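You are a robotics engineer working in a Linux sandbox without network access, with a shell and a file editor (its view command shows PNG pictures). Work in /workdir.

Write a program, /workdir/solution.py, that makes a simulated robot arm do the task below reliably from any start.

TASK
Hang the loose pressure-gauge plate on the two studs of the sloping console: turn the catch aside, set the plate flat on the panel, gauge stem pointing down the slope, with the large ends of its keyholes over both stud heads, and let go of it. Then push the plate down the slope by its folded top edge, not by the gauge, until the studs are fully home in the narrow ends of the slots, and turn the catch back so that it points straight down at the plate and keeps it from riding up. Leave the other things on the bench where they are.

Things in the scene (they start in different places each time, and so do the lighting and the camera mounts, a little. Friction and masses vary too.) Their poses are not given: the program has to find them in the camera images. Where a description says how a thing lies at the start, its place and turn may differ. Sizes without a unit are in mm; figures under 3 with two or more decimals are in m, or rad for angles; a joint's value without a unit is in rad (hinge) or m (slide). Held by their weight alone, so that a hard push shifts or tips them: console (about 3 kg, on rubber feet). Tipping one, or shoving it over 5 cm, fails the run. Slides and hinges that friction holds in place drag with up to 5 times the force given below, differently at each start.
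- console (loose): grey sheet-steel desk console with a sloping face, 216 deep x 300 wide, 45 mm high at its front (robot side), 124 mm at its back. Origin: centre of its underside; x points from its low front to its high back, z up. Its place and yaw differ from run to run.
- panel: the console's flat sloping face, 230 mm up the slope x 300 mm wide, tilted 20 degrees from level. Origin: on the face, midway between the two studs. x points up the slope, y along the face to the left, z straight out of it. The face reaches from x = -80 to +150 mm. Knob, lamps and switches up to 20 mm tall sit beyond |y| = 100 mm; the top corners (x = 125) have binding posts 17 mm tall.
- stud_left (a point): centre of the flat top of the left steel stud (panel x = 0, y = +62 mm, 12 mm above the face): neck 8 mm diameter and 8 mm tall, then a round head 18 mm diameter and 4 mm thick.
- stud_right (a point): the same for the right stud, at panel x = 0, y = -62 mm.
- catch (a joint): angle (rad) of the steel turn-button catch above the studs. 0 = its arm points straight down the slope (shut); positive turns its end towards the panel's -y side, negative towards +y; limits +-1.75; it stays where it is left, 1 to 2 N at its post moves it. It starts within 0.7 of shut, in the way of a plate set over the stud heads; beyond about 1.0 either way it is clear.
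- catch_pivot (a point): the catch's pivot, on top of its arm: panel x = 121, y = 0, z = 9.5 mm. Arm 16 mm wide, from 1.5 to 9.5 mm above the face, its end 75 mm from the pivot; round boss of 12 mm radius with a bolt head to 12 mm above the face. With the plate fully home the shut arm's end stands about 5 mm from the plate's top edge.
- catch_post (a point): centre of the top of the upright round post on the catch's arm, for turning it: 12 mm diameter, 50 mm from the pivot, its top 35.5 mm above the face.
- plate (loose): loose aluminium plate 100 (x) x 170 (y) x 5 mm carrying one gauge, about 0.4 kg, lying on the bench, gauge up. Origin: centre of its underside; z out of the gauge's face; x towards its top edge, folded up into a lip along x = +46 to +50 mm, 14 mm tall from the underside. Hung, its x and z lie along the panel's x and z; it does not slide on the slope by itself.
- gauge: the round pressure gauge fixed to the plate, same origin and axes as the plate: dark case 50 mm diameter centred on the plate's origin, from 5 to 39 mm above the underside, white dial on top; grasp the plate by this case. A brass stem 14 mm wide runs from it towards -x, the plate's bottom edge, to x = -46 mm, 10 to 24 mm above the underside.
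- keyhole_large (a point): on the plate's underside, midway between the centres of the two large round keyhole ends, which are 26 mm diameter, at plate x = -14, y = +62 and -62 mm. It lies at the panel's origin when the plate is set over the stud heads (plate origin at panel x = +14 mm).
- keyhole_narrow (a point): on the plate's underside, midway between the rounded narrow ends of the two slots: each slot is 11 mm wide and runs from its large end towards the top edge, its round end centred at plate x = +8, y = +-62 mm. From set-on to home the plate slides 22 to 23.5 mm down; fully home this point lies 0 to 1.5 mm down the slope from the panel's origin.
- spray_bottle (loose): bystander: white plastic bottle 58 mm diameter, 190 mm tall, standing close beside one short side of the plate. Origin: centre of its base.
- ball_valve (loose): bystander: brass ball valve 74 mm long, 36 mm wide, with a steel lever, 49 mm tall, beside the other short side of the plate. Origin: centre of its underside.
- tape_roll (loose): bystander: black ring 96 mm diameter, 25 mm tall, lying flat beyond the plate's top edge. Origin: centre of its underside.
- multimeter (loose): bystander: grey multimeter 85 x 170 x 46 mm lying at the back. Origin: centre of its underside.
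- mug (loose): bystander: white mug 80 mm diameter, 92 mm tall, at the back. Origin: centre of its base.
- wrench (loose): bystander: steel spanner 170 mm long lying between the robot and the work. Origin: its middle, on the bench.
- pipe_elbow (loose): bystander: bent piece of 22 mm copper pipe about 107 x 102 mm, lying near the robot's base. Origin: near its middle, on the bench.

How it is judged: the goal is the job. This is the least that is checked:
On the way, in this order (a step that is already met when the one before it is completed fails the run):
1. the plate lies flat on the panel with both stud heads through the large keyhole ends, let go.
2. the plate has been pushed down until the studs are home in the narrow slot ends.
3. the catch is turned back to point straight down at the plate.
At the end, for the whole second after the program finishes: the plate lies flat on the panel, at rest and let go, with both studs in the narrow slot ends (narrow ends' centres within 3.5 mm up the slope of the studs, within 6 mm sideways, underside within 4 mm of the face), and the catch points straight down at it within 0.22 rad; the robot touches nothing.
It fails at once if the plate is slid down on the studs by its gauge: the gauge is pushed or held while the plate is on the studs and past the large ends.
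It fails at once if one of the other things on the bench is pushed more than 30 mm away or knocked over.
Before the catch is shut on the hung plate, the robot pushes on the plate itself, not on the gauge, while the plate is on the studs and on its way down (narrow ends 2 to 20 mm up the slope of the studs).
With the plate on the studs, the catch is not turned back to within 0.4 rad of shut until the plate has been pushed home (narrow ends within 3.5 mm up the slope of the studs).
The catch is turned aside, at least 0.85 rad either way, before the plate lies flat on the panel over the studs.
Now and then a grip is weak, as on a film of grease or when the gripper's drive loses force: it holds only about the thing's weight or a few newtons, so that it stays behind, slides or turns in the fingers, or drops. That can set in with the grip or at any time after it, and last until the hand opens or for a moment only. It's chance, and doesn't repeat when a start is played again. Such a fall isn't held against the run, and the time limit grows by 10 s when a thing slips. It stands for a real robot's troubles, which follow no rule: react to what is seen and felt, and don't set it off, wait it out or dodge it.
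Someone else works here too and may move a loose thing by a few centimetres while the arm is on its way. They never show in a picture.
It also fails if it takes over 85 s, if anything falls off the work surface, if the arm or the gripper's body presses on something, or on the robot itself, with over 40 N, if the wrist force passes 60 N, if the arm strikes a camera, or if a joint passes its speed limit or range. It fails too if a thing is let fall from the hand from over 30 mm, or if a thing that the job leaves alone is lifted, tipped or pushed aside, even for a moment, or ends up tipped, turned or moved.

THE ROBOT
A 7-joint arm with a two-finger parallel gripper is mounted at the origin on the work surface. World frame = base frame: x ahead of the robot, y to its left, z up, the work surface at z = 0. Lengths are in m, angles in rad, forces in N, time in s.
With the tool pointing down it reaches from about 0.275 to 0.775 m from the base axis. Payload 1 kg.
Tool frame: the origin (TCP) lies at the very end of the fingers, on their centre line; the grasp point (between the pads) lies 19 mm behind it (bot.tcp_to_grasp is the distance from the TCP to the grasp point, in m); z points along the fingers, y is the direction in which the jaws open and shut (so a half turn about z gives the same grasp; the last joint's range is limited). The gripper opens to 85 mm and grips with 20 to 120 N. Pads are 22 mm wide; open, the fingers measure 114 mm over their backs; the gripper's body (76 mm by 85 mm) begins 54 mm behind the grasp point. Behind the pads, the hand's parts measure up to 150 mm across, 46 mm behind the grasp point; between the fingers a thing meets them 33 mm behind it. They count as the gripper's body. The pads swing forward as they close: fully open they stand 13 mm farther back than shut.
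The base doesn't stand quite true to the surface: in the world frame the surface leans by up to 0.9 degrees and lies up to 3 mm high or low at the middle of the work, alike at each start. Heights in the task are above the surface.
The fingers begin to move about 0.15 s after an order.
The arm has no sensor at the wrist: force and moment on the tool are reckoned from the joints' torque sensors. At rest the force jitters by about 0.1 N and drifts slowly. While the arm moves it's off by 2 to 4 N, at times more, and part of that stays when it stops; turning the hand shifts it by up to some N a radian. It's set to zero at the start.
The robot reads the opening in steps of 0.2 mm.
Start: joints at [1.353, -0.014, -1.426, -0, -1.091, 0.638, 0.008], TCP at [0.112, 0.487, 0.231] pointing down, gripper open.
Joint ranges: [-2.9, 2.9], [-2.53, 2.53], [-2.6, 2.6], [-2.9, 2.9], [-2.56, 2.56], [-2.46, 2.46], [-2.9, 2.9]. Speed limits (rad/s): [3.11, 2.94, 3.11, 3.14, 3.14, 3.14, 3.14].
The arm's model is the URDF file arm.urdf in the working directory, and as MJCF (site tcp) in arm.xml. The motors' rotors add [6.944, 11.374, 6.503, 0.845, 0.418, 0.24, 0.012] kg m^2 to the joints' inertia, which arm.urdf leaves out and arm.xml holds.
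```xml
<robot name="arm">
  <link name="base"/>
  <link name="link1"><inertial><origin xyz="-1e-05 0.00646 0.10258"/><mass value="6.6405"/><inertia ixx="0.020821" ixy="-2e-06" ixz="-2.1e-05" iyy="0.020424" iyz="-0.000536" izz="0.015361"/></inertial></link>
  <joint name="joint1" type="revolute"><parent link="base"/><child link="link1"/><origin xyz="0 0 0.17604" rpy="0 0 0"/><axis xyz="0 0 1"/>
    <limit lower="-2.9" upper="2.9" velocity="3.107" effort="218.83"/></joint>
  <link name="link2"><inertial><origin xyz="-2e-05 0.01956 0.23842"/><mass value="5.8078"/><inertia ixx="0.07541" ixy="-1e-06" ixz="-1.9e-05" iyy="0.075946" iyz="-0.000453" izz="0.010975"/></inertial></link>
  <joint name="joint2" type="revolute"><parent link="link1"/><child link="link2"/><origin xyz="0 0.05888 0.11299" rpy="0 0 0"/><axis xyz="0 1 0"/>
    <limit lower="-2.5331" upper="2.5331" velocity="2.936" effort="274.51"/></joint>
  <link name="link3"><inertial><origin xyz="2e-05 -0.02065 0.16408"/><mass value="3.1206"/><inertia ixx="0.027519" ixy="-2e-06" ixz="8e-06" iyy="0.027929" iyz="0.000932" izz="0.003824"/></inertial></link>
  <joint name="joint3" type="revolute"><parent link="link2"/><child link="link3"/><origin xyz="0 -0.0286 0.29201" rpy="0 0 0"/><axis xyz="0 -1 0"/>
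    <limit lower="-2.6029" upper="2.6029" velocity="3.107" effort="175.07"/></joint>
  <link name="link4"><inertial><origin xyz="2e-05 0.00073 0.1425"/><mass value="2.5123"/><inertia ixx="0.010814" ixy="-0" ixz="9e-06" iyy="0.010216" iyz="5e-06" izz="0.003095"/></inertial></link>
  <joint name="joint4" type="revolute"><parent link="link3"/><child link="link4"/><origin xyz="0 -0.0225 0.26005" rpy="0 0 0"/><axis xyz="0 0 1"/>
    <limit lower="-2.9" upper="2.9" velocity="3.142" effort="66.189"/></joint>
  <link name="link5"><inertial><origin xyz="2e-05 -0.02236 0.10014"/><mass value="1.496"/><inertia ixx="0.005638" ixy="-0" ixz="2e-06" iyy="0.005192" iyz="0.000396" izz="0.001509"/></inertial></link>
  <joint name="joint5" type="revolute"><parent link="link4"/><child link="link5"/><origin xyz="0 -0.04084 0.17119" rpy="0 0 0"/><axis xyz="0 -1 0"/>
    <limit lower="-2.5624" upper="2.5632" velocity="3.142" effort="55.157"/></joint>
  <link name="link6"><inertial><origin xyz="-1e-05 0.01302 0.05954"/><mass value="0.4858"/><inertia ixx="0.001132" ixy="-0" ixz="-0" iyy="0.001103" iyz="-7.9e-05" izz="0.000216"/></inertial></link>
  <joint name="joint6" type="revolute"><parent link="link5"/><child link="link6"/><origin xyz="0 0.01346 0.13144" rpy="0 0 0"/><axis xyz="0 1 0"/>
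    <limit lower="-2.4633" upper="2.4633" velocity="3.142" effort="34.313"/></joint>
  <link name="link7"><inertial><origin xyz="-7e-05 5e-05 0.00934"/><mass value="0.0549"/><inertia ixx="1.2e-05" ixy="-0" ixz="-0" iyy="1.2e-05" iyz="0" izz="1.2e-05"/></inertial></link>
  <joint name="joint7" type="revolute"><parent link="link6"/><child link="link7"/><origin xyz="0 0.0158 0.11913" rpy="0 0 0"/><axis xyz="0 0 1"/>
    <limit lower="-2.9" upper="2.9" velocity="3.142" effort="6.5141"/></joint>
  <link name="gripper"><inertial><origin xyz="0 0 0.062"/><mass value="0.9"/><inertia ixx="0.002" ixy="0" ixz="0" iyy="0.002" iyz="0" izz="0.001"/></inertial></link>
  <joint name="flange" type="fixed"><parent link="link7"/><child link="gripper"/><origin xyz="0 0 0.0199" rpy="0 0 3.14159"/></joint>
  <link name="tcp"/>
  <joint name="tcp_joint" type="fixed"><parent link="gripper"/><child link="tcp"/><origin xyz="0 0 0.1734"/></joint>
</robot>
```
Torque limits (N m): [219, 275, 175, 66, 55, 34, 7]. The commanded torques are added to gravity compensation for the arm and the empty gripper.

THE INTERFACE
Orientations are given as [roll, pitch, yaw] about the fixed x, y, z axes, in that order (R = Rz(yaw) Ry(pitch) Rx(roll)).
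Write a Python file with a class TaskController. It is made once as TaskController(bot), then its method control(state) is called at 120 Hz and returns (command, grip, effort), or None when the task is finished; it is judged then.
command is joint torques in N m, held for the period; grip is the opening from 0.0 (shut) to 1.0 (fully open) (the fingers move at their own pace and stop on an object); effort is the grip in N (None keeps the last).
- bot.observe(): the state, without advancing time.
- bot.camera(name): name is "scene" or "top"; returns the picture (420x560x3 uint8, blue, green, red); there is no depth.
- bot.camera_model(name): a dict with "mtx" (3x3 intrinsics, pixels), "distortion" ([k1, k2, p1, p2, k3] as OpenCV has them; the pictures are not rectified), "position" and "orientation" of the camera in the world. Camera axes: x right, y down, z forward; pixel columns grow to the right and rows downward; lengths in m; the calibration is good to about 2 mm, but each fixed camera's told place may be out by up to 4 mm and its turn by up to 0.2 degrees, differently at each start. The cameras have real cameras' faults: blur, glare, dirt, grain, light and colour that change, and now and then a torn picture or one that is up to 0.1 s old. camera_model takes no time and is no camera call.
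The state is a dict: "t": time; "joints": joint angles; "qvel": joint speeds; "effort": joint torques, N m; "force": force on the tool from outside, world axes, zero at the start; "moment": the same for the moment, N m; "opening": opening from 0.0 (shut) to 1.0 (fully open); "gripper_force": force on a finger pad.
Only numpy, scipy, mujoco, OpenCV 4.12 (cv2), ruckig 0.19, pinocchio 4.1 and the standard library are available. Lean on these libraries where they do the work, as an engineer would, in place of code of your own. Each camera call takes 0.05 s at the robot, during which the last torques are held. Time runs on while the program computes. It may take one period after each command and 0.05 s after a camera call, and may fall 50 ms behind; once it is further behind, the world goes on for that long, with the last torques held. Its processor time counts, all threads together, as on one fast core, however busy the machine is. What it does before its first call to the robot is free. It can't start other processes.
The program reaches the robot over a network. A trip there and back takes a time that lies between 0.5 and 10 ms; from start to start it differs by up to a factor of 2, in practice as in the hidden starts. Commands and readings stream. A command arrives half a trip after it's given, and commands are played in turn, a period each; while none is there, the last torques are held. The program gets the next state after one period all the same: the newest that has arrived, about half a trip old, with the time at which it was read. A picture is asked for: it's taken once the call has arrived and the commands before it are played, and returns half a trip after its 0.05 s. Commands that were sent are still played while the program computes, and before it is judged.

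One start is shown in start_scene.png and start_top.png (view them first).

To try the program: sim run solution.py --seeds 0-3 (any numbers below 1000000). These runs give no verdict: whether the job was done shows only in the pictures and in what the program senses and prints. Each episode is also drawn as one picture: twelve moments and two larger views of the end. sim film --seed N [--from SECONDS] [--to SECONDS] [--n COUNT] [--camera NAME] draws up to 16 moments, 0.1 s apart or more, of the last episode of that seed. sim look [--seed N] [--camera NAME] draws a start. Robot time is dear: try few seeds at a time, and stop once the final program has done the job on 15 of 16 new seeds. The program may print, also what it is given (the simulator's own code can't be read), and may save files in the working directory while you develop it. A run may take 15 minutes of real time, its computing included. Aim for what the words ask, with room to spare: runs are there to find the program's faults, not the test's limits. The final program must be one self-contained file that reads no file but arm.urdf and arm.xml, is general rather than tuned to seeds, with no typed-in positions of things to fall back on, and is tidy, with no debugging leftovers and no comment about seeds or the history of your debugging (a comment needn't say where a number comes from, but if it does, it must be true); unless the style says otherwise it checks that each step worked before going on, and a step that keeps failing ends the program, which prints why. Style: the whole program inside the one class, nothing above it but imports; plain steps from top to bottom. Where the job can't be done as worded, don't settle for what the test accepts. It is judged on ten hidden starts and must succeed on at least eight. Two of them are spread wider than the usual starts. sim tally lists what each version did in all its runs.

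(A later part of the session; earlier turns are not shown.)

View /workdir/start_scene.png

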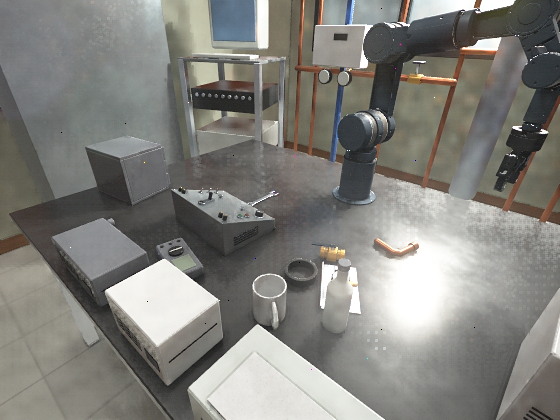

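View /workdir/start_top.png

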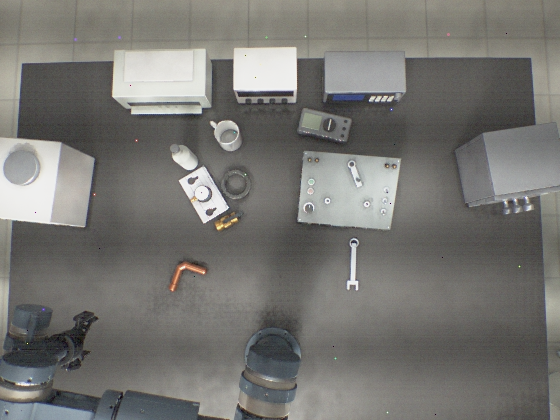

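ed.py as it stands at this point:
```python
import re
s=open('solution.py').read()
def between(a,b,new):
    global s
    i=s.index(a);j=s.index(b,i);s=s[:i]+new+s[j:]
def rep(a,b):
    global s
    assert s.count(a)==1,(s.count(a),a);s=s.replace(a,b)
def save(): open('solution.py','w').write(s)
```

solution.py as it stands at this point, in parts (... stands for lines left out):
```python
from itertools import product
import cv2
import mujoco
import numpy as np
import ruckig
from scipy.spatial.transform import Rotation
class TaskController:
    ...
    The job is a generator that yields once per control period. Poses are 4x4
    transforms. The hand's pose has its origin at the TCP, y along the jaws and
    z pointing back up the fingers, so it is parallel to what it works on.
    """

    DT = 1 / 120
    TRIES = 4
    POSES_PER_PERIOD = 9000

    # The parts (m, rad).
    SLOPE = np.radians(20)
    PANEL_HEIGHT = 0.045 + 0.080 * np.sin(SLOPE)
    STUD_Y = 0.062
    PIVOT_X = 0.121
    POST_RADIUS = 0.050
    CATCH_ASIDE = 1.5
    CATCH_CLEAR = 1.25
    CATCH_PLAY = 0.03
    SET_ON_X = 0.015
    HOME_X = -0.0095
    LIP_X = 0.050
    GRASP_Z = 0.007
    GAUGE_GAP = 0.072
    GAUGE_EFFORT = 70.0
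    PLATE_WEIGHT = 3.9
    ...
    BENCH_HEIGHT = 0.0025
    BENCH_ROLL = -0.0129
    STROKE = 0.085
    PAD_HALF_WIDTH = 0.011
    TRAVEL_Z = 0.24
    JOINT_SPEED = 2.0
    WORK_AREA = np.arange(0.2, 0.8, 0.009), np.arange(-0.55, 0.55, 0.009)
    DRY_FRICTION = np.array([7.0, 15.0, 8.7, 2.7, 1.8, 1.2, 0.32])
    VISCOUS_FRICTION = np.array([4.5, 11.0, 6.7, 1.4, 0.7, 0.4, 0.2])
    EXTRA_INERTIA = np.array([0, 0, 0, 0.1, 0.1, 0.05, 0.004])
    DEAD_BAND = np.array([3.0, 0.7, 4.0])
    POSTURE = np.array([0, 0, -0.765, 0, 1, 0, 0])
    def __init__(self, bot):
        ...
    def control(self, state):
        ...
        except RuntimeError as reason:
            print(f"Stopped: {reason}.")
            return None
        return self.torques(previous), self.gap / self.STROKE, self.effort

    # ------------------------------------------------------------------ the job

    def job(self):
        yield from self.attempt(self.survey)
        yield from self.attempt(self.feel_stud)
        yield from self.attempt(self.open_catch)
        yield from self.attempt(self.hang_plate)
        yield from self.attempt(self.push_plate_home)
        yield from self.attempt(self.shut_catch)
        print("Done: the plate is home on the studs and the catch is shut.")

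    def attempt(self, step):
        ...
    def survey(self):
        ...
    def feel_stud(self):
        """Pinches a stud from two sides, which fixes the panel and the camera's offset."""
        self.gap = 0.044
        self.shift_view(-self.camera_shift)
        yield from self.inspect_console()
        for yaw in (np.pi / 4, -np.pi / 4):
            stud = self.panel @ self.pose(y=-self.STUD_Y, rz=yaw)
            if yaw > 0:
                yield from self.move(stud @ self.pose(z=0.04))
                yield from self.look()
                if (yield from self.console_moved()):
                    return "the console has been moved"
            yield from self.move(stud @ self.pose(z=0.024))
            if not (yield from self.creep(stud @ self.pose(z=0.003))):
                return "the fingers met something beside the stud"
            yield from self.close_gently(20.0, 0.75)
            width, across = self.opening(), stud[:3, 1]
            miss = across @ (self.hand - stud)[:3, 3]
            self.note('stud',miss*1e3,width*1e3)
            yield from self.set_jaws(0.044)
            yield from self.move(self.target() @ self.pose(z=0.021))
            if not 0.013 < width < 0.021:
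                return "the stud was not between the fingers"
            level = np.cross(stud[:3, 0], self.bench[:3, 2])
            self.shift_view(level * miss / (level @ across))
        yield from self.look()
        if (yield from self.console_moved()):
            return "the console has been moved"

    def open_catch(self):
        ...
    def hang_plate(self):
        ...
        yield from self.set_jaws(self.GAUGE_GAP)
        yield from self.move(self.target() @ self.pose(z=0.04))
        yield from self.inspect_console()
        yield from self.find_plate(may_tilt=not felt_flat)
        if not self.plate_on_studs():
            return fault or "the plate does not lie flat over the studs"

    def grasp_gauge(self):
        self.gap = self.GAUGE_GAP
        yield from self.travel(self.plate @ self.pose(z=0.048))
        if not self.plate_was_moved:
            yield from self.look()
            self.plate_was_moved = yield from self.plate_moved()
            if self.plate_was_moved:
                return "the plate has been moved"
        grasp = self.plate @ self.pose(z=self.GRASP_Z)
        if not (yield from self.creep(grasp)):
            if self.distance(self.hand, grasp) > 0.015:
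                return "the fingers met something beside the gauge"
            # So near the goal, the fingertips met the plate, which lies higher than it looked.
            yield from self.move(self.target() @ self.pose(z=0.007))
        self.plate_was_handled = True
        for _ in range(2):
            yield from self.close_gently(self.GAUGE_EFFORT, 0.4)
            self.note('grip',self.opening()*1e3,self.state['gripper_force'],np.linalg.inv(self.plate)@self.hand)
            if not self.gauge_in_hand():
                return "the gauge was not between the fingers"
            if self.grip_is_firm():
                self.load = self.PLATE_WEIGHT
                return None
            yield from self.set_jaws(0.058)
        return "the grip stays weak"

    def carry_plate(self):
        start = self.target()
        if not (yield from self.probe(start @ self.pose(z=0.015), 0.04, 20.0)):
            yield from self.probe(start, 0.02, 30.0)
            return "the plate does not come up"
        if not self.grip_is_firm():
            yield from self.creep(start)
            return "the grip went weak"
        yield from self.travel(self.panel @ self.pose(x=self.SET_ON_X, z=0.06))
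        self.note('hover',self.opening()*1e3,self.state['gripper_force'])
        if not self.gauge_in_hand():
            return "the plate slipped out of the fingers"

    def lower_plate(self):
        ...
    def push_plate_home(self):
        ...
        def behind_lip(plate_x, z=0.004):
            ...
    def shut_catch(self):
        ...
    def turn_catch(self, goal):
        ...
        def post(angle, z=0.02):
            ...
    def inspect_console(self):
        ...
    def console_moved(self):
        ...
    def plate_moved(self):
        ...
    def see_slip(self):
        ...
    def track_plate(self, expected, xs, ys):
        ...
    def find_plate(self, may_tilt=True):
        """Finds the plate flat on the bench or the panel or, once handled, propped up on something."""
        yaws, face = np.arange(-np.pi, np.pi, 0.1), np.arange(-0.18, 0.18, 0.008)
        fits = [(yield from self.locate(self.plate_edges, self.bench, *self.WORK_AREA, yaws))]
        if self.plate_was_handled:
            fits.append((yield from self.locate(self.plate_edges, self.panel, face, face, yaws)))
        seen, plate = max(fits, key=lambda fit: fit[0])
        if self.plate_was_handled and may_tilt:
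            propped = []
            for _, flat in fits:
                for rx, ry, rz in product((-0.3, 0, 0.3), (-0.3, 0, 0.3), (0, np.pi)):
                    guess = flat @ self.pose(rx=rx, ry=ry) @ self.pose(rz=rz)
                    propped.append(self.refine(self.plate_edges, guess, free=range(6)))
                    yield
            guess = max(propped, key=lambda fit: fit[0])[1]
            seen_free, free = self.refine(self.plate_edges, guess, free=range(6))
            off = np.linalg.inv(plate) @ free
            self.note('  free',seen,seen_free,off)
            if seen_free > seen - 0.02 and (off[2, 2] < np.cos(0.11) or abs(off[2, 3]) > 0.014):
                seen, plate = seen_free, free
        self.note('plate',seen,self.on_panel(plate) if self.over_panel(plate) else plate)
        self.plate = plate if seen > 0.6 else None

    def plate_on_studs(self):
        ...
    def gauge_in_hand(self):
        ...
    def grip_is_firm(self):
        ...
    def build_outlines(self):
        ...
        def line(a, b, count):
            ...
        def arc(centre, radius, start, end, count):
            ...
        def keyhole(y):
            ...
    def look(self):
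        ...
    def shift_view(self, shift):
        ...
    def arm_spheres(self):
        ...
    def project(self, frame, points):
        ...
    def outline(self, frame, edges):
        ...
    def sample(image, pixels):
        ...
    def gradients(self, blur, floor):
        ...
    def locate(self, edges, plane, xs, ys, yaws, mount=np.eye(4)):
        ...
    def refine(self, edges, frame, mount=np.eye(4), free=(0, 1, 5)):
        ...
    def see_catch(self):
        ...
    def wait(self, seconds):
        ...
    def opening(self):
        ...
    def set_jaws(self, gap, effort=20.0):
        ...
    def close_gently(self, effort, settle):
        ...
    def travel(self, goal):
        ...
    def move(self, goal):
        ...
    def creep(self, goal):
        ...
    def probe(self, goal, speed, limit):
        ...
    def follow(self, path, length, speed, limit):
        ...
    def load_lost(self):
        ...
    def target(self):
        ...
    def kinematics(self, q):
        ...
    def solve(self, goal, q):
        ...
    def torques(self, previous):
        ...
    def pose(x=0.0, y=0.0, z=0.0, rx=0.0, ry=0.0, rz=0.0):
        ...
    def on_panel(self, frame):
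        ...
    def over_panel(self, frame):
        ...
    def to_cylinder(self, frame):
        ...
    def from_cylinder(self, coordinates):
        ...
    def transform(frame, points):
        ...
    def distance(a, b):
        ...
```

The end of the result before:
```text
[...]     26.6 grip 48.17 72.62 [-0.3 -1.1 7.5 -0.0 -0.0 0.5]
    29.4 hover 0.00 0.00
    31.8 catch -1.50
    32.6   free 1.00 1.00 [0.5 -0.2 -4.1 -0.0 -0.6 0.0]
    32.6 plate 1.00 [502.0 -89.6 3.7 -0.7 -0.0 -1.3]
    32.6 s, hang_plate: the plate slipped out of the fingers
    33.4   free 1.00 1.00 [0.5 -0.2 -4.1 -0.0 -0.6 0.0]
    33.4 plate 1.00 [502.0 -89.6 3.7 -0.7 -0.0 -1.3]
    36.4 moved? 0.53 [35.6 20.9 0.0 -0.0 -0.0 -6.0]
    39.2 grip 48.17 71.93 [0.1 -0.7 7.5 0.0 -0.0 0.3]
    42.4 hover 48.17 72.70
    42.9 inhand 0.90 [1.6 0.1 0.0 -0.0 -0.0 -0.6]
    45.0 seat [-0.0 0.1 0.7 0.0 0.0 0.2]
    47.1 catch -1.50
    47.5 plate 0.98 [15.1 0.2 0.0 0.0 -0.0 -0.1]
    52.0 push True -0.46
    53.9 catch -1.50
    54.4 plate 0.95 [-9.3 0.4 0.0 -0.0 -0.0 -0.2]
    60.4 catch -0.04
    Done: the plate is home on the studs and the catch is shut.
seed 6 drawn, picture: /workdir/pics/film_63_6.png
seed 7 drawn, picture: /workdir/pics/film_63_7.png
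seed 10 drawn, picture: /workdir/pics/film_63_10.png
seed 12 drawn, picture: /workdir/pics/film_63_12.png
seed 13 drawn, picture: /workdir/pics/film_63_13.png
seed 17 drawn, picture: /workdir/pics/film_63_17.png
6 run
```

```bash
cd /workdir; python3 - <<'E'
from ed import *
import ed
rep("abs(off[2, 3]) > 0.014","off[2, 3] > 0.009")
rep('''        print("Done: the plate is home on the studs and the catch is shut.")''','''        print(f"Done: the plate is home and the catch stands at {self.catch:.2f} rad.")''')
rep("    TRIES = 4\n    POSES_PER_PERIOD = 9000\n","    TRIES = 4\n    POSES_PER_PERIOD = 9000  # picture searches are spread over control periods\n")
rep("    # The parts (m, rad).","    # The parts (m, rad, N). SET_ON_X and HOME_X are places of the plate's origin on the panel.")
rep('''    def job(self):
''','''    def job(self):
        """Each step checks its own result and returns a fault, or None if it worked."""
''')
rep('''    def grasp_gauge(self):
''','''    def grasp_gauge(self):
        """Grips the gauge's case from the plate's short sides, clear of the stem and the lip."""
''')
rep('''    def carry_plate(self):
''','''    def carry_plate(self):
        """Lifts the plate clear and, if the grip holds, brings it over the studs."""
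''')
open('noted.py','w').write(ed.s)
ed.s=''.join(l for l in ed.s.splitlines(True) if 'self.note(' not in l)
save()
E
cat solution.py; awk 'length>102' solution.py; sim run solution.py --seeds 1000-1015 | sed 's/(forces smoothed.*limit)//'
```

```text
from itertools import product

import cv2
import mujoco
import numpy as np
import ruckig
from scipy.spatial.transform import Rotation


class TaskController:
    """Hangs the gauge plate on the console's studs and shuts the catch.

    The job is a generator that yields once per control period. Poses are 4x4
    transforms. The hand's pose has its origin at the TCP, y along the jaws and
    z pointing back up the fingers, so it is parallel to what it works on.
    """

    DT = 1 / 120
    TRIES = 4
    POSES_PER_PERIOD = 9000  # picture searches are spread over control periods

    # The parts (m, rad, N). SET_ON_X and HOME_X are places of the plate's origin on the panel.
    SLOPE = np.radians(20)
    PANEL_HEIGHT = 0.045 + 0.080 * np.sin(SLOPE)
    STUD_Y = 0.062
    PIVOT_X = 0.121
    POST_RADIUS = 0.050
    CATCH_ASIDE = 1.5
    CATCH_CLEAR = 1.25
    CATCH_PLAY = 0.03
    SET_ON_X = 0.015
    HOME_X = -0.0095
    LIP_X = 0.050
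    GRASP_Z = 0.007
    GAUGE_GAP = 0.072
    GAUGE_EFFORT = 70.0
    PLATE_WEIGHT = 3.9

    # The robot. The bench's height and lean under its base were measured by touch.
    BENCH_HEIGHT = 0.0025
    BENCH_ROLL = -0.0129
    STROKE = 0.085
    PAD_HALF_WIDTH = 0.011
    TRAVEL_Z = 0.24
    JOINT_SPEED = 2.0
    WORK_AREA = np.arange(0.2, 0.8, 0.009), np.arange(-0.55, 0.55, 0.009)
    DRY_FRICTION = np.array([7.0, 15.0, 8.7, 2.7, 1.8, 1.2, 0.32])
    VISCOUS_FRICTION = np.array([4.5, 11.0, 6.7, 1.4, 0.7, 0.4, 0.2])
    EXTRA_INERTIA = np.array([0, 0, 0, 0.1, 0.1, 0.05, 0.004])
    DEAD_BAND = np.array([3.0, 0.7, 4.0])
    POSTURE = np.array([0, 0, -0.765, 0, 1, 0, 0])

    def __init__(self, bot):
        cv2.setNumThreads(1)
        self.bot = bot
        self.model = mujoco.MjModel.from_xml_path("arm.xml")
        self.model.opt.gravity[:] = 0
        self.data = mujoco.MjData(self.model)
        self.bench = self.pose(z=self.BENCH_HEIGHT, rx=self.BENCH_ROLL)
        self.foot_to_panel = self.pose(z=self.PANEL_HEIGHT, ry=-self.SLOPE)
        self.build_outlines()
        self.camera_shift = np.zeros(3)
        self.state = self.hand = self.q = self.lookout = None
        self.picture = self.projection = self.unhidden = None
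        self.plate_was_moved = self.plate_was_handled = False
        self.panel = self.plate = self.catch = None
        self.qvel = np.zeros(7)
        self.error_sum = np.zeros(7)
        self.gap, self.effort, self.load = self.STROKE, 20.0, 0.0
        self.steps = self.job()

    def control(self, state):
        self.state = state
        self.hand = self.kinematics(state["joints"])[0]
        if self.q is None:
            self.q = np.array(state["joints"])
        previous = self.q
        try:
            next(self.steps)
        except StopIteration:
            return None
        except RuntimeError as reason:
            print(f"Stopped: {reason}.")
            return None
        return self.torques(previous), self.gap / self.STROKE, self.effort

    # ------------------------------------------------------------------ the job

    def job(self):
        """Each step checks its own result and returns a fault, or None if it worked."""
        yield from self.attempt(self.survey)
        yield from self.attempt(self.feel_stud)
        yield from self.attempt(self.open_catch)
        yield from self.attempt(self.hang_plate)
        yield from self.attempt(self.push_plate_home)
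        yield from self.attempt(self.shut_catch)
        print(f"Done: the plate is home and the catch stands at {self.catch:.2f} rad.")

    def attempt(self, step):
        """Repeats a step while it returns a fault, and gives up if that goes on."""
        for _ in range(self.TRIES):
            fault = yield from step()
            if not fault:
                return
            print(f"{self.state['t']:.1f} s, {step.__name__}: {fault}")
        raise RuntimeError(f"{step.__name__} keeps failing: {fault}")

    def survey(self):
        self.lookout = self.target()
        yield from self.look()
        seen, self.panel = yield from self.locate(
            self.face_edges, self.bench, *self.WORK_AREA, np.arange(-1.2, 1.2, 0.06),
            self.foot_to_panel)
        if seen < 0.6:
            return "the console is not in sight"

    def feel_stud(self):
        """Pinches a stud from two sides, which fixes the panel and the camera's offset."""
        self.gap = 0.044
        self.shift_view(-self.camera_shift)
        yield from self.inspect_console()
        for yaw in (np.pi / 4, -np.pi / 4):
            stud = self.panel @ self.pose(y=-self.STUD_Y, rz=yaw)
            if yaw > 0:
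                yield from self.move(stud @ self.pose(z=0.04))
                yield from self.look()
                if (yield from self.console_moved()):
                    return "the console has been moved"
            yield from self.move(stud @ self.pose(z=0.024))
            if not (yield from self.creep(stud @ self.pose(z=0.003))):
                return "the fingers met something beside the stud"
            yield from self.close_gently(20.0, 0.75)
            width, across = self.opening(), stud[:3, 1]
            miss = across @ (self.hand - stud)[:3, 3]
            yield from self.set_jaws(0.044)
            yield from self.move(self.target() @ self.pose(z=0.021))
            if not 0.013 < width < 0.021:
                return "the stud was not between the fingers"
            level = np.cross(stud[:3, 0], self.bench[:3, 2])
            self.shift_view(level * miss / (level @ across))
        yield from self.look()
        if (yield from self.console_moved()):
            return "the console has been moved"

    def open_catch(self):
        yield from self.turn_catch(np.copysign(self.CATCH_ASIDE, self.catch))
        if abs(self.catch) < self.CATCH_CLEAR:
            return f"the catch is still in the way, at {self.catch:.2f} rad"

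    def hang_plate(self):
        """Brings the plate from wherever it lies onto the studs, lets go and looks at the result."""
        yield from self.find_plate()
        if self.plate is None:
            yield from self.travel(self.lookout)
            yield from self.look()
            yield from self.find_plate()
        if self.plate is None:
            return "the plate is not in sight, gauge up"
        if abs(self.catch) < self.CATCH_CLEAR and not self.over_panel(self.plate):
            yield from self.attempt(self.open_catch)
        fault = ((yield from self.grasp_gauge()) or (yield from self.carry_plate())
                 or (yield from self.lower_plate()))
        felt_flat = not fault and self.on_panel(self.hand)[2, 3] < self.GRASP_Z + 0.0025
        self.load = 0.0
        yield from self.set_jaws(self.GAUGE_GAP)
        yield from self.move(self.target() @ self.pose(z=0.04))
        yield from self.inspect_console()
        yield from self.find_plate(may_tilt=not felt_flat)
        if not self.plate_on_studs():
            return fault or "the plate does not lie flat over the studs"

    def grasp_gauge(self):
        """Grips the gauge's case from the plate's short sides, clear of the stem and the lip."""
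        self.gap = self.GAUGE_GAP
        yield from self.travel(self.plate @ self.pose(z=0.048))
        if not self.plate_was_moved:
            yield from self.look()
            self.plate_was_moved = yield from self.plate_moved()
            if self.plate_was_moved:
                return "the plate has been moved"
        grasp = self.plate @ self.pose(z=self.GRASP_Z)
        if not (yield from self.creep(grasp)):
            if self.distance(self.hand, grasp) > 0.015:
                return "the fingers met something beside the gauge"
            # So near the goal, the fingertips met the plate, which lies higher than it looked.
            yield from self.move(self.target() @ self.pose(z=0.007))
        self.plate_was_handled = True
        for _ in range(2):
            yield from self.close_gently(self.GAUGE_EFFORT, 0.4)
            if not self.gauge_in_hand():
                return "the gauge was not between the fingers"
            if self.grip_is_firm():
                self.load = self.PLATE_WEIGHT
                return None
            yield from self.set_jaws(0.058)
        return "the grip stays weak"

    def carry_plate(self):
        """Lifts the plate clear and, if the grip holds, brings it over the studs."""
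        start = self.target()
        if not (yield from self.probe(start @ self.pose(z=0.015), 0.04, 20.0)):
            yield from self.probe(start, 0.02, 30.0)
            return "the plate does not come up"
        if not self.grip_is_firm():
            yield from self.creep(start)
            return "the grip went weak"
        yield from self.travel(self.panel @ self.pose(x=self.SET_ON_X, z=0.06))
        if not self.gauge_in_hand():
            return "the plate slipped out of the fingers"

    def lower_plate(self):
        """Lowers the keyholes over the stud heads and presses until the plate lies flat."""
        yield from self.look()
        yield from self.console_moved()
        slip = yield from self.see_slip()
        seat = self.panel @ self.pose(x=self.SET_ON_X, z=self.GRASP_Z) @ np.linalg.inv(slip)
        yield from self.move(seat @ self.pose(z=0.045))
        yield from self.creep(seat @ self.pose(z=0.016))
        yield from self.probe(seat @ self.pose(z=-0.01), 0.018, 13.0)
        if not self.gauge_in_hand():
            return "the plate slipped out of the fingers"

    def push_plate_home(self):
        """Pushes the folded edge with the sides of both fingertips until the studs stop it."""
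        def behind_lip(plate_x, z=0.004):
            return self.panel @ self.pose(x=plate_x + self.LIP_X + self.PAD_HALF_WIDTH, z=z)

        if not self.plate_on_studs():
            yield from self.attempt(self.hang_plate)
        self.gap, stopped = 0.020, False
        start = self.SET_ON_X + 0.01
        yield from self.move(behind_lip(start, 0.055))
        yield from self.move(behind_lip(start, 0.028))
        if (yield from self.creep(behind_lip(start))):
            stopped = not (yield from self.probe(behind_lip(self.HOME_X - 0.006), 0.016, 10.0))
        short = self.on_panel(self.hand)[0, 3] - self.on_panel(behind_lip(self.HOME_X))[0, 3]
        yield from self.move(self.target() @ self.pose(x=0.005))
        yield from self.move(self.target() @ self.pose(z=0.05))
        yield from self.inspect_console()
        yield from self.find_plate(may_tilt=not stopped)
        if not stopped or abs(short) > 0.002:
            return f"the push ended {short * 1000:+.0f} mm from home"
        if self.plate is not None and self.on_panel(self.plate)[0, 3] > self.HOME_X + 0.004:
            return "the plate is not seen at home"

    def shut_catch(self):
        yield from self.turn_catch(0.0)
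        if abs(self.catch) > 0.13:
            return f"the catch stands at {self.catch:.2f} rad"

    def turn_catch(self, goal):
        """Leads the post round its arc between loose jaws, then looks at the result."""
        def post(angle, z=0.02):
            return self.panel @ self.pose(self.PIVOT_X - self.POST_RADIUS * np.cos(angle),
                                          -self.POST_RADIUS * np.sin(angle), z, rz=0.7 * angle)

        start = self.catch
        sweep = goal - start + np.copysign(self.CATCH_PLAY, goal - start)
        self.gap = 0.040
        yield from self.travel(post(start, 0.045))
        if (yield from self.creep(post(start))):
            yield from self.set_jaws(0.014)
            yield from self.follow(lambda u: post(start + u * sweep), 0.2 * abs(sweep), 0.22, 20.0)
            yield from self.set_jaws(0.036)
        yield from self.move(self.target() @ self.pose(z=0.035))
        yield from self.inspect_console()

    # ----------------------------------------------------------------- checking

    def inspect_console(self):
        """Draws the hand back from the panel and reads the console's pose and the catch's angle."""
        yield from self.travel(self.panel @ self.pose(x=-0.04, z=0.12))
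        yield from self.look()
        yield from self.console_moved()
        self.catch = self.see_catch()

    def console_moved(self):
        """Looks for the console near its last pose, and takes on the new pose if it differs."""
        near = np.arange(-0.08, 0.081, 0.008)
        seen, panel = yield from self.locate(
            self.face_edges, self.panel @ np.linalg.inv(self.foot_to_panel), near, near,
            np.arange(-0.4, 0.41, 0.05), self.foot_to_panel)
        moved = seen > 0.6 and self.distance(panel, self.panel) > 0.002
        if moved:
            self.panel = panel
        return moved

    def plate_moved(self):
        """Whether what the arm leaves visible of the plate fits better somewhere else."""
        near = np.arange(-0.056, 0.057, 0.008)
        seen, plate = yield from self.track_plate(self.plate, near, near)
        return seen > 0.55 and self.distance(plate, self.plate) > 0.008

    def see_slip(self):
        """How far the plate has plainly slid along the pads or turned between them."""
        held = self.hand @ self.pose(z=-self.GRASP_Z)
        seen, plate = yield from self.track_plate(held, np.arange(-0.02, 0.021, 0.004), [0.0])
        slip = np.linalg.inv(held) @ plate
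        plain = abs(slip[0, 3]) > 0.007 or abs(slip[1, 0]) > 0.07
        if seen < 0.6 or abs(slip[1, 3]) > 0.005 or not plain:
            return np.eye(4)
        slip[1, 3] = 0.0
        return slip

    def track_plate(self, expected, xs, ys):
        """Fits the plate where it is expected, unless a pose near by fits clearly better."""
        here = self.refine(self.plate_edges, expected)
        best = yield from self.locate(self.plate_edges, expected, xs, ys, np.arange(-0.6, 0.61, 0.1))
        return best if best[0] > here[0] + 0.1 else here

    def find_plate(self, may_tilt=True):
        """Finds the plate flat on the bench or the panel or, once handled, propped up on something."""
        yaws, face = np.arange(-np.pi, np.pi, 0.1), np.arange(-0.18, 0.18, 0.008)
        fits = [(yield from self.locate(self.plate_edges, self.bench, *self.WORK_AREA, yaws))]
        if self.plate_was_handled:
            fits.append((yield from self.locate(self.plate_edges, self.panel, face, face, yaws)))
        seen, plate = max(fits, key=lambda fit: fit[0])
        if self.plate_was_handled and may_tilt:
            propped = []
            for _, flat in fits:
                for rx, ry, rz in product((-0.3, 0, 0.3), (-0.3, 0, 0.3), (0, np.pi)):
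                    guess = flat @ self.pose(rx=rx, ry=ry) @ self.pose(rz=rz)
                    propped.append(self.refine(self.plate_edges, guess, free=range(6)))
                    yield
            guess = max(propped, key=lambda fit: fit[0])[1]
            seen_free, free = self.refine(self.plate_edges, guess, free=range(6))
            off = np.linalg.inv(plate) @ free
            if seen_free > seen - 0.02 and (off[2, 2] < np.cos(0.11) or off[2, 3] > 0.009):
< truncated lines 329-469 >
...e])
            rise, steps = profiles[:, 6:] - profiles[:, :-6], steps[3:-3]
            best = (rise * np.exp(-0.5 * (steps / reach) ** 2)).argmax(axis=1)[:, None]
            peak = np.take_along_axis(rise, best, axis=1)
            crest = np.maximum(rise - peak / 2, 0) * (abs(steps - steps[best]) <= 1.25) + 1e-9
            offsets = crest @ steps / crest.sum(axis=1)
            clear = self.sample(self.unhidden, pixels[None])[0]
            weights = contrast = clear * np.clip(peak[:, 0] / 12, 0, 1)
            nudged = [self.project(frame @ self.pose(*1e-4 * axis) @ mount, edges[:, :3])
                      for axis in axes]
            # The last unknown is how far the bright side bleeds over the edge.
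            slopes = np.c_[((nudged - pixels) * normals).sum(axis=2).T / 1e-4, np.ones(len(edges))]
            for _ in range(6):
                fit = np.linalg.lstsq(slopes * weights[:, None], offsets * weights, rcond=1e-4)[0]
                misses = offsets - slopes @ fit
                weights = contrast / np.sqrt(1 + (misses / 0.6) ** 4)
            frame = frame @ self.pose(*fit[:-1] @ axes)
        return contrast @ (abs(misses) < 0.8) / max(clear.sum(), 0.4 * len(edges)), frame @ mount

    def see_catch(self):
        """The catch's angle, from the edges of its arm and its dark post."""
        field = self.gradients(0.6, 6.0)
        dark = cv2.GaussianBlur(self.picture, (0, 0), 3.0) - cv2.GaussianBlur(self.picture, (0, 0), 1.2)
        angles, arm, post = np.arange(-1.76, 1.77, 0.02), [], []
        for angle in angles:
            frame = self.panel @ self.pose(x=self.PIVOT_X, rz=angle)
            pixels, normals = self.outline(frame, self.catch_edges)
            arm.append(abs((self.sample(field, pixels[None])[0] * normals).sum(axis=1)).mean())
            post.append(self.project(frame, [-self.POST_RADIUS, 0, 0.028]))
        post = self.sample(dark, np.array([post]))[0]
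        return angles[np.argmax(arm / np.max(arm) + 0.6 * post / max(post.max(), 5.0))]

    # ------------------------------------------------------------------- moving

    def wait(self, seconds):
        for _ in range(round(seconds / self.DT)):
            yield

    def opening(self):
        return self.state["opening"] * self.STROKE

    def set_jaws(self, gap, effort=20.0):
        """Moves the fingers and waits until they stand still."""
        self.gap, self.effort = gap, effort
        yield from self.wait(0.2)
        for _ in range(20):
            before = self.opening()
            yield from self.wait(0.07)
            if abs(self.opening() - before) < 0.0003:
                return

    def close_gently(self, effort, settle):
        """Shuts the jaws slowly while the arm gives way, so that the hand centres on the thing."""
        yield from self.wait(0.12)
        start, rest, offset = self.target(), self.state["force"], np.zeros(3)
        self.effort = effort
        while settle > 0:
            self.gap = 0.0 if self.state["gripper_force"] > 0.8 * effort else max(
                self.gap - 0.03 * self.DT, 0.0)
            if self.gap == 0.0:
                settle -= self.DT
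            push = (self.state["force"] - rest) @ start[:3, :3]
            push -= np.clip(push, -self.DEAD_BAND, self.DEAD_BAND)
            offset += np.clip(0.0015 * push, -0.02, 0.02) * self.DT
            self.q = self.solve(start @ self.pose(*offset), self.q)
            yield

    def travel(self, goal):
        """Moves to a pose over the top of the panel's fittings, or of everything on the bench."""
        ends = self.target(), goal
        for end in ends:
            if all(map(self.over_panel, ends)):
                rise = self.panel[:3, 2] * max(0.045 - self.on_panel(end)[2, 3], 0)
            else:
                rise = self.bench[:3, 2] * max(self.TRAVEL_Z - end[2, 3], 0)
            yield from self.move(self.pose(*rise) @ end)
        yield from self.move(goal)

    def move(self, goal):
        """Moves briskly through free space."""
        if not (yield from self.probe(goal, 0.5, 25.0)) and not self.load_lost():
            raise RuntimeError("the hand ran into something")

    def creep(self, goal):
        """Moves slowly where something may be in the way; backs off and returns False if it is."""
        if (yield from self.probe(goal, 0.035, 9.0)):
            return True
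        yield from self.probe(self.target() @ self.pose(z=0.003), 0.1, np.inf)
        return False

    def probe(self, goal, speed, limit):
        """Goes to a pose evenly in cylinder coordinates, which keeps the hand off the base."""
        start, end = self.to_cylinder(self.target()), self.to_cylinder(goal)
        return (yield from self.follow(lambda u: self.from_cylinder(start + u * (end - start)),
                                       self.distance(self.target(), goal), speed, limit))

    def follow(self, path, length, speed, limit):
        """Follows path(0..1); returns False if it meets a force over the limit or loses its load."""
        if self.load_lost():
            return False
        if length < 1e-5:
            return True
        preview = [self.q]
        for u in np.linspace(0.05, 1, 20):
            preview.append(self.solve(path(u), preview[-1]))
        if ((np.abs(preview) > self.model.jnt_range[:, 1] - 0.03).any()
                or self.distance(self.kinematics(preview[-1])[0], path(1)) > 0.002):
            raise RuntimeError("the next move is out of the arm's reach")
        turn_rate = 20 * np.abs(np.diff(preview, axis=0)).max() / length
        request, timing = ruckig.InputParameter(1), ruckig.Trajectory(1)
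        request.target_position = [length]
        request.max_velocity = [min(speed, self.JOINT_SPEED / turn_rate)]
        request.max_acceleration, request.max_jerk = [1.3], [12.0]
        ruckig.Ruckig(1).calculate(request, timing)
        rest = force = self.state["force"]
        for t in np.arange(self.DT, timing.duration + self.DT, self.DT):
            (done,), (pace,), _ = timing.at_time(t)
            self.q = self.solve(path(done / length), self.q)
            yield
            force = force + 0.4 * (self.state["force"] - force)
            if np.linalg.norm(force - rest) > limit and force @ (force - rest) > 0:
                return False
            if pace < 0.1 and self.load_lost():
                return False
        return True

    def load_lost(self):
        return self.load > 0 and not self.gauge_in_hand()

    def target(self):
        """The pose that the hand is being held at."""
        return self.kinematics(self.q)[0]

    def kinematics(self, q):
        self.data.qpos[:] = q
        mujoco.mj_kinematics(self.model, self.data)
        mujoco.mj_comPos(self.model, self.data)
        tcp, hand, jacobian = self.data.site("tcp"), np.eye(4), np.zeros((6, 7))
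        hand[:3, :3], hand[:3, 3] = tcp.xmat.reshape(3, 3) * [1, -1, -1], tcp.xpos
        mujoco.mj_jacSite(self.model, self.data, jacobian[:3], jacobian[3:], tcp.id)
        return hand, jacobian

    def solve(self, goal, q):
        """Newton steps from q to a nearby pose, with joint 5 bent in step with the elbow."""
        for _ in range(2):
            hand, jacobian = self.kinematics(q)
            turn = Rotation.from_matrix(goal[:3, :3] @ hand[:3, :3].T).as_rotvec()
            error = np.r_[(goal - hand)[:3, 3], turn, -self.POSTURE @ q]
            q = q + np.linalg.solve(np.vstack([jacobian, self.POSTURE]), error)
        return q

    def torques(self, previous):
        """Inverse dynamics with PID feedback, plus joint friction and the load's weight."""
        qvel = (self.q - previous) / self.DT
        error = previous - self.state["joints"]
        self.error_sum = np.clip(self.error_sum + error * self.DT, -0.005, 0.005)
        feedback = 700 * error + 42 * (self.qvel - self.state["qvel"]) + 3000 * self.error_sum
        jacobian = self.kinematics(self.state["joints"])[1]
        self.data.qvel[:] = qvel
        self.data.qacc[:] = np.clip((qvel - self.qvel) / self.DT, -10, 10) + feedback
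        mujoco.mj_inverse(self.model, self.data)
        self.qvel = qvel
        friction = self.DRY_FRICTION * np.tanh(qvel / 0.01) + self.VISCOUS_FRICTION * qvel
        return (self.data.qfrc_inverse + self.EXTRA_INERTIA * feedback + friction
                + self.load * jacobian[2])

    # ----------------------------------------------------------------- geometry

    @staticmethod
    def pose(x=0.0, y=0.0, z=0.0, rx=0.0, ry=0.0, rz=0.0):
        """A transform from a shift and a rotation vector."""
        frame = np.eye(4)
        frame[:3, :3] = cv2.Rodrigues(np.array([rx, ry, rz], float))[0]
        frame[:3, 3] = x, y, z
        return frame

    def on_panel(self, frame):
        """A pose in the panel's frame."""
        return np.linalg.inv(self.panel) @ frame

    def over_panel(self, frame):
        x, y = self.on_panel(frame)[:2, 3]
        return -0.1 < x < 0.15 and abs(y) < 0.15

    def to_cylinder(self, frame):
        """Bearing, radius and height of a pose, and its roll, pitch and yaw against that bearing."""
        bearing = np.arctan2(frame[1, 3], frame[0, 3])
        local = self.pose(rz=-bearing) @ frame
        return np.r_[bearing, local[[0, 2], 3], Rotation.from_matrix(local[:3, :3]).as_euler("XYZ")]

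    def from_cylinder(self, coordinates):
        bearing, radius, height, *angles = coordinates
        turn = Rotation.from_euler("XYZ", angles).as_rotvec()
        return self.pose(rz=bearing) @ self.pose(radius, 0, height, *turn)

    @staticmethod
    def transform(frame, points):
        return np.asarray(points) @ frame[:3, :3].T + frame[:3, 3]

    @staticmethod
    def distance(a, b):
        """How far apart two poses are, with a radian counted as 0.25 m."""
        turn = Rotation.from_matrix(a[:3, :3].T @ b[:3, :3]).magnitude()
        return max(np.linalg.norm((a - b)[:3, 3]), 0.25 * turn)
        """Finds the plate flat on the bench or the panel or, once handled, propped up on something."""
            tip, pad, knuckle = self.transform(hand, [(0, y, 0.01), (0, y, 0.04), (0, side * 0.05, 0.085)])
        dark = cv2.GaussianBlur(self.picture, (0, 0), 3.0) - cv2.GaussianBlur(self.picture, (0, 0), 1.2)
seed 1000: ran (50.62 s)
  peaks : {'wrist_N': 17.06, 'joint_speed': 0.62}; upsets: ['console was moved 30 mm at 2.3 s']
  printed:
    Done: the plate is home and the catch stands at -0.02 rad.
seed 1001: ran (45.72 s)
  peaks : {'wrist_N': 8.05, 'joint_speed': 0.61}; upsets: ['console was moved 31 mm at 2.8 s']
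  printed:
    35.2 s, hang_plate: the plate does not lie flat over the studs
    39.4 s, hang_plate: the plate is not in sight, gauge up
    41.9 s, hang_plate: the plate is not in sight, gauge up
    44.4 s, hang_plate: the plate is not in sight, gauge up
    Stopped: hang_plate keeps failing: the plate is not in sight, gauge up.
seed 1002: ran (50.35 s)
  peaks : {'wrist_N': 16.63, 'joint_speed': 0.61}
  printed:
    Done: the plate is home and the catch stands at 0.00 rad.
seed 1003: ran (49.28 s)
  peaks : {'wrist_N': 19.96, 'joint_speed': 0.62}; upsets: ['console was moved 34 mm at 2.0 s']
  printed:
    Done: the plate is home and the catch stands at 0.02 rad.
seed 1004: ran (49.43 s, 0.1 s of it while the program computed)
  peaks : {'wrist_N': 17.61, 'joint_speed': 0.61}; upsets: ['console was moved 32 mm at 2.5 s']
  printed:
    Done: the plate is home and the catch stands at 0.00 rad.
seed 1005: ran (56.24 s, 0.05 s of it while the program computed)
  peaks : {'wrist_N': 18.28, 'joint_speed': 0.62}
  printed:
    27.9 s, hang_plate: the plate has been moved
    Done: the plate is home and the catch stands at 0.02 rad.
seed 1006: ran (42.79 s, 0.15 s of it while the program computed)
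  peaks : {'wrist_N': 19.26, 'joint_speed': 0.62}; upsets: ['console was moved 27 mm at 3.4 s']
  printed:
    36.2 s, hang_plate: the plate does not lie flat over the studs
    Stopped: the next move is out of the arm's reach.
seed 1007: ran (49.65 s)
  peaks : {'wrist_N': 15.76, 'joint_speed': 0.62}; upsets: ['console was moved 19 mm at 2.4 s']
  printed:
    Done: the plate is home and the catch stands at -0.02 rad.
seed 1008: ran (50.4 s)
  peaks : {'wrist_N': 15.77, 'joint_speed': 0.64}; upsets: ['console was moved 19 mm at 2.6 s']
  printed:
    Done: the plate is home and the catch stands at 0.04 rad.
seed 1009: ran (49.9 s, 0.05 s of it while the program computed)
  peaks : {'wrist_N': 22.01, 'joint_speed': 0.62}; upsets: ['console was moved 32 mm at 2.4 s']
  printed:
    Done: the plate is home and the catch stands at -0.04 rad.
seed 1010: ran (50.39 s, 0.1 s of it while the program computed)
  peaks : {'wrist_N': 12.32, 'joint_speed': 0.61}
  printed:
    Done: the plate is home and the catch stands at 0.02 rad.
seed 1011: ran (49.86 s, 0.05 s of it while the program computed)
  peaks : {'wrist_N': 13.17, 'joint_speed': 0.62}; upsets: ['console was moved 32 mm at 3.3 s']
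  printed:
    Done: the plate is home and the catch stands at -0.06 rad.
seed 1012: ran (49.07 s)
  peaks : {'wrist_N': 17.64, 'joint_speed': 0.61}
  printed:
    Done: the plate is home and the catch stands at 0.00 rad.
seed 1013: ran (49.11 s)
  peaks : {'wrist_N': 16.96, 'joint_speed': 0.61}; upsets: ['console was moved 30 mm at 2.8 s']
  printed:
    Done: the plate is home and the catch stands at 0.00 rad.
seed 1014: ran (50.49 s, 0.05 s of it while the program computed)
  peaks : {'wrist_N': 18.1, 'joint_speed': 0.62}
  printed:
    Done: the plate is home and the catch stands at 0.00 rad.
seed 1015: ran (47.39 s)
  peaks : {'wrist_N': 19.9, 'joint_speed': 0.62}; upsets: ['console was moved 29 mm at 3.3 s']
  printed:
    36.2 s, hang_plate: the plate does not lie flat over the studs
    41.0 s, hang_plate: the plate is not in sight, gauge up
    43.6 s, hang_plate: the plate is not in sight, gauge up
    46.1 s, hang_plate: the plate is not in sight, gauge up
    Stopped: hang_plate keeps failing: the plate is not in sight, gauge up.
seed 1000 drawn, picture: /workdir/pics/film_79_1000.png
seed 1001 drawn, picture: /workdir/pics/film_79_1001.png
seed 1002 drawn, picture: /workdir/pics/film_79_1002.png
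seed 1003 drawn, picture: /workdir/pics/film_79_1003.png
seed 1004 drawn, picture: /workdir/pics/film_79_1004.png
seed 1005 drawn, picture: /workdir/pics/film_79_1005.png
seed 1006 drawn, picture: /workdir/pics/film_79_1006.png
seed 1007 drawn, picture: /workdir/pics/film_79_1007.png
seed 1008 drawn, picture: /workdir/pics/film_79_1008.png
seed 1009 drawn, picture: /workdir/pics/film_79_1009.png
seed 1010 drawn, picture: /workdir/pics/film_79_1010.png
seed 1011 drawn, picture: /workdir/pics/film_79_1011.png
seed 1012 drawn, picture: /workdir/pics/film_79_1012.png
seed 1013 drawn, picture: /workdir/pics/film_79_1013.png
seed 1014 drawn, picture: /workdir/pics/film_79_1014.png
seed 1015 drawn, picture: /workdir/pics/film_79_1015.png
16 run
```

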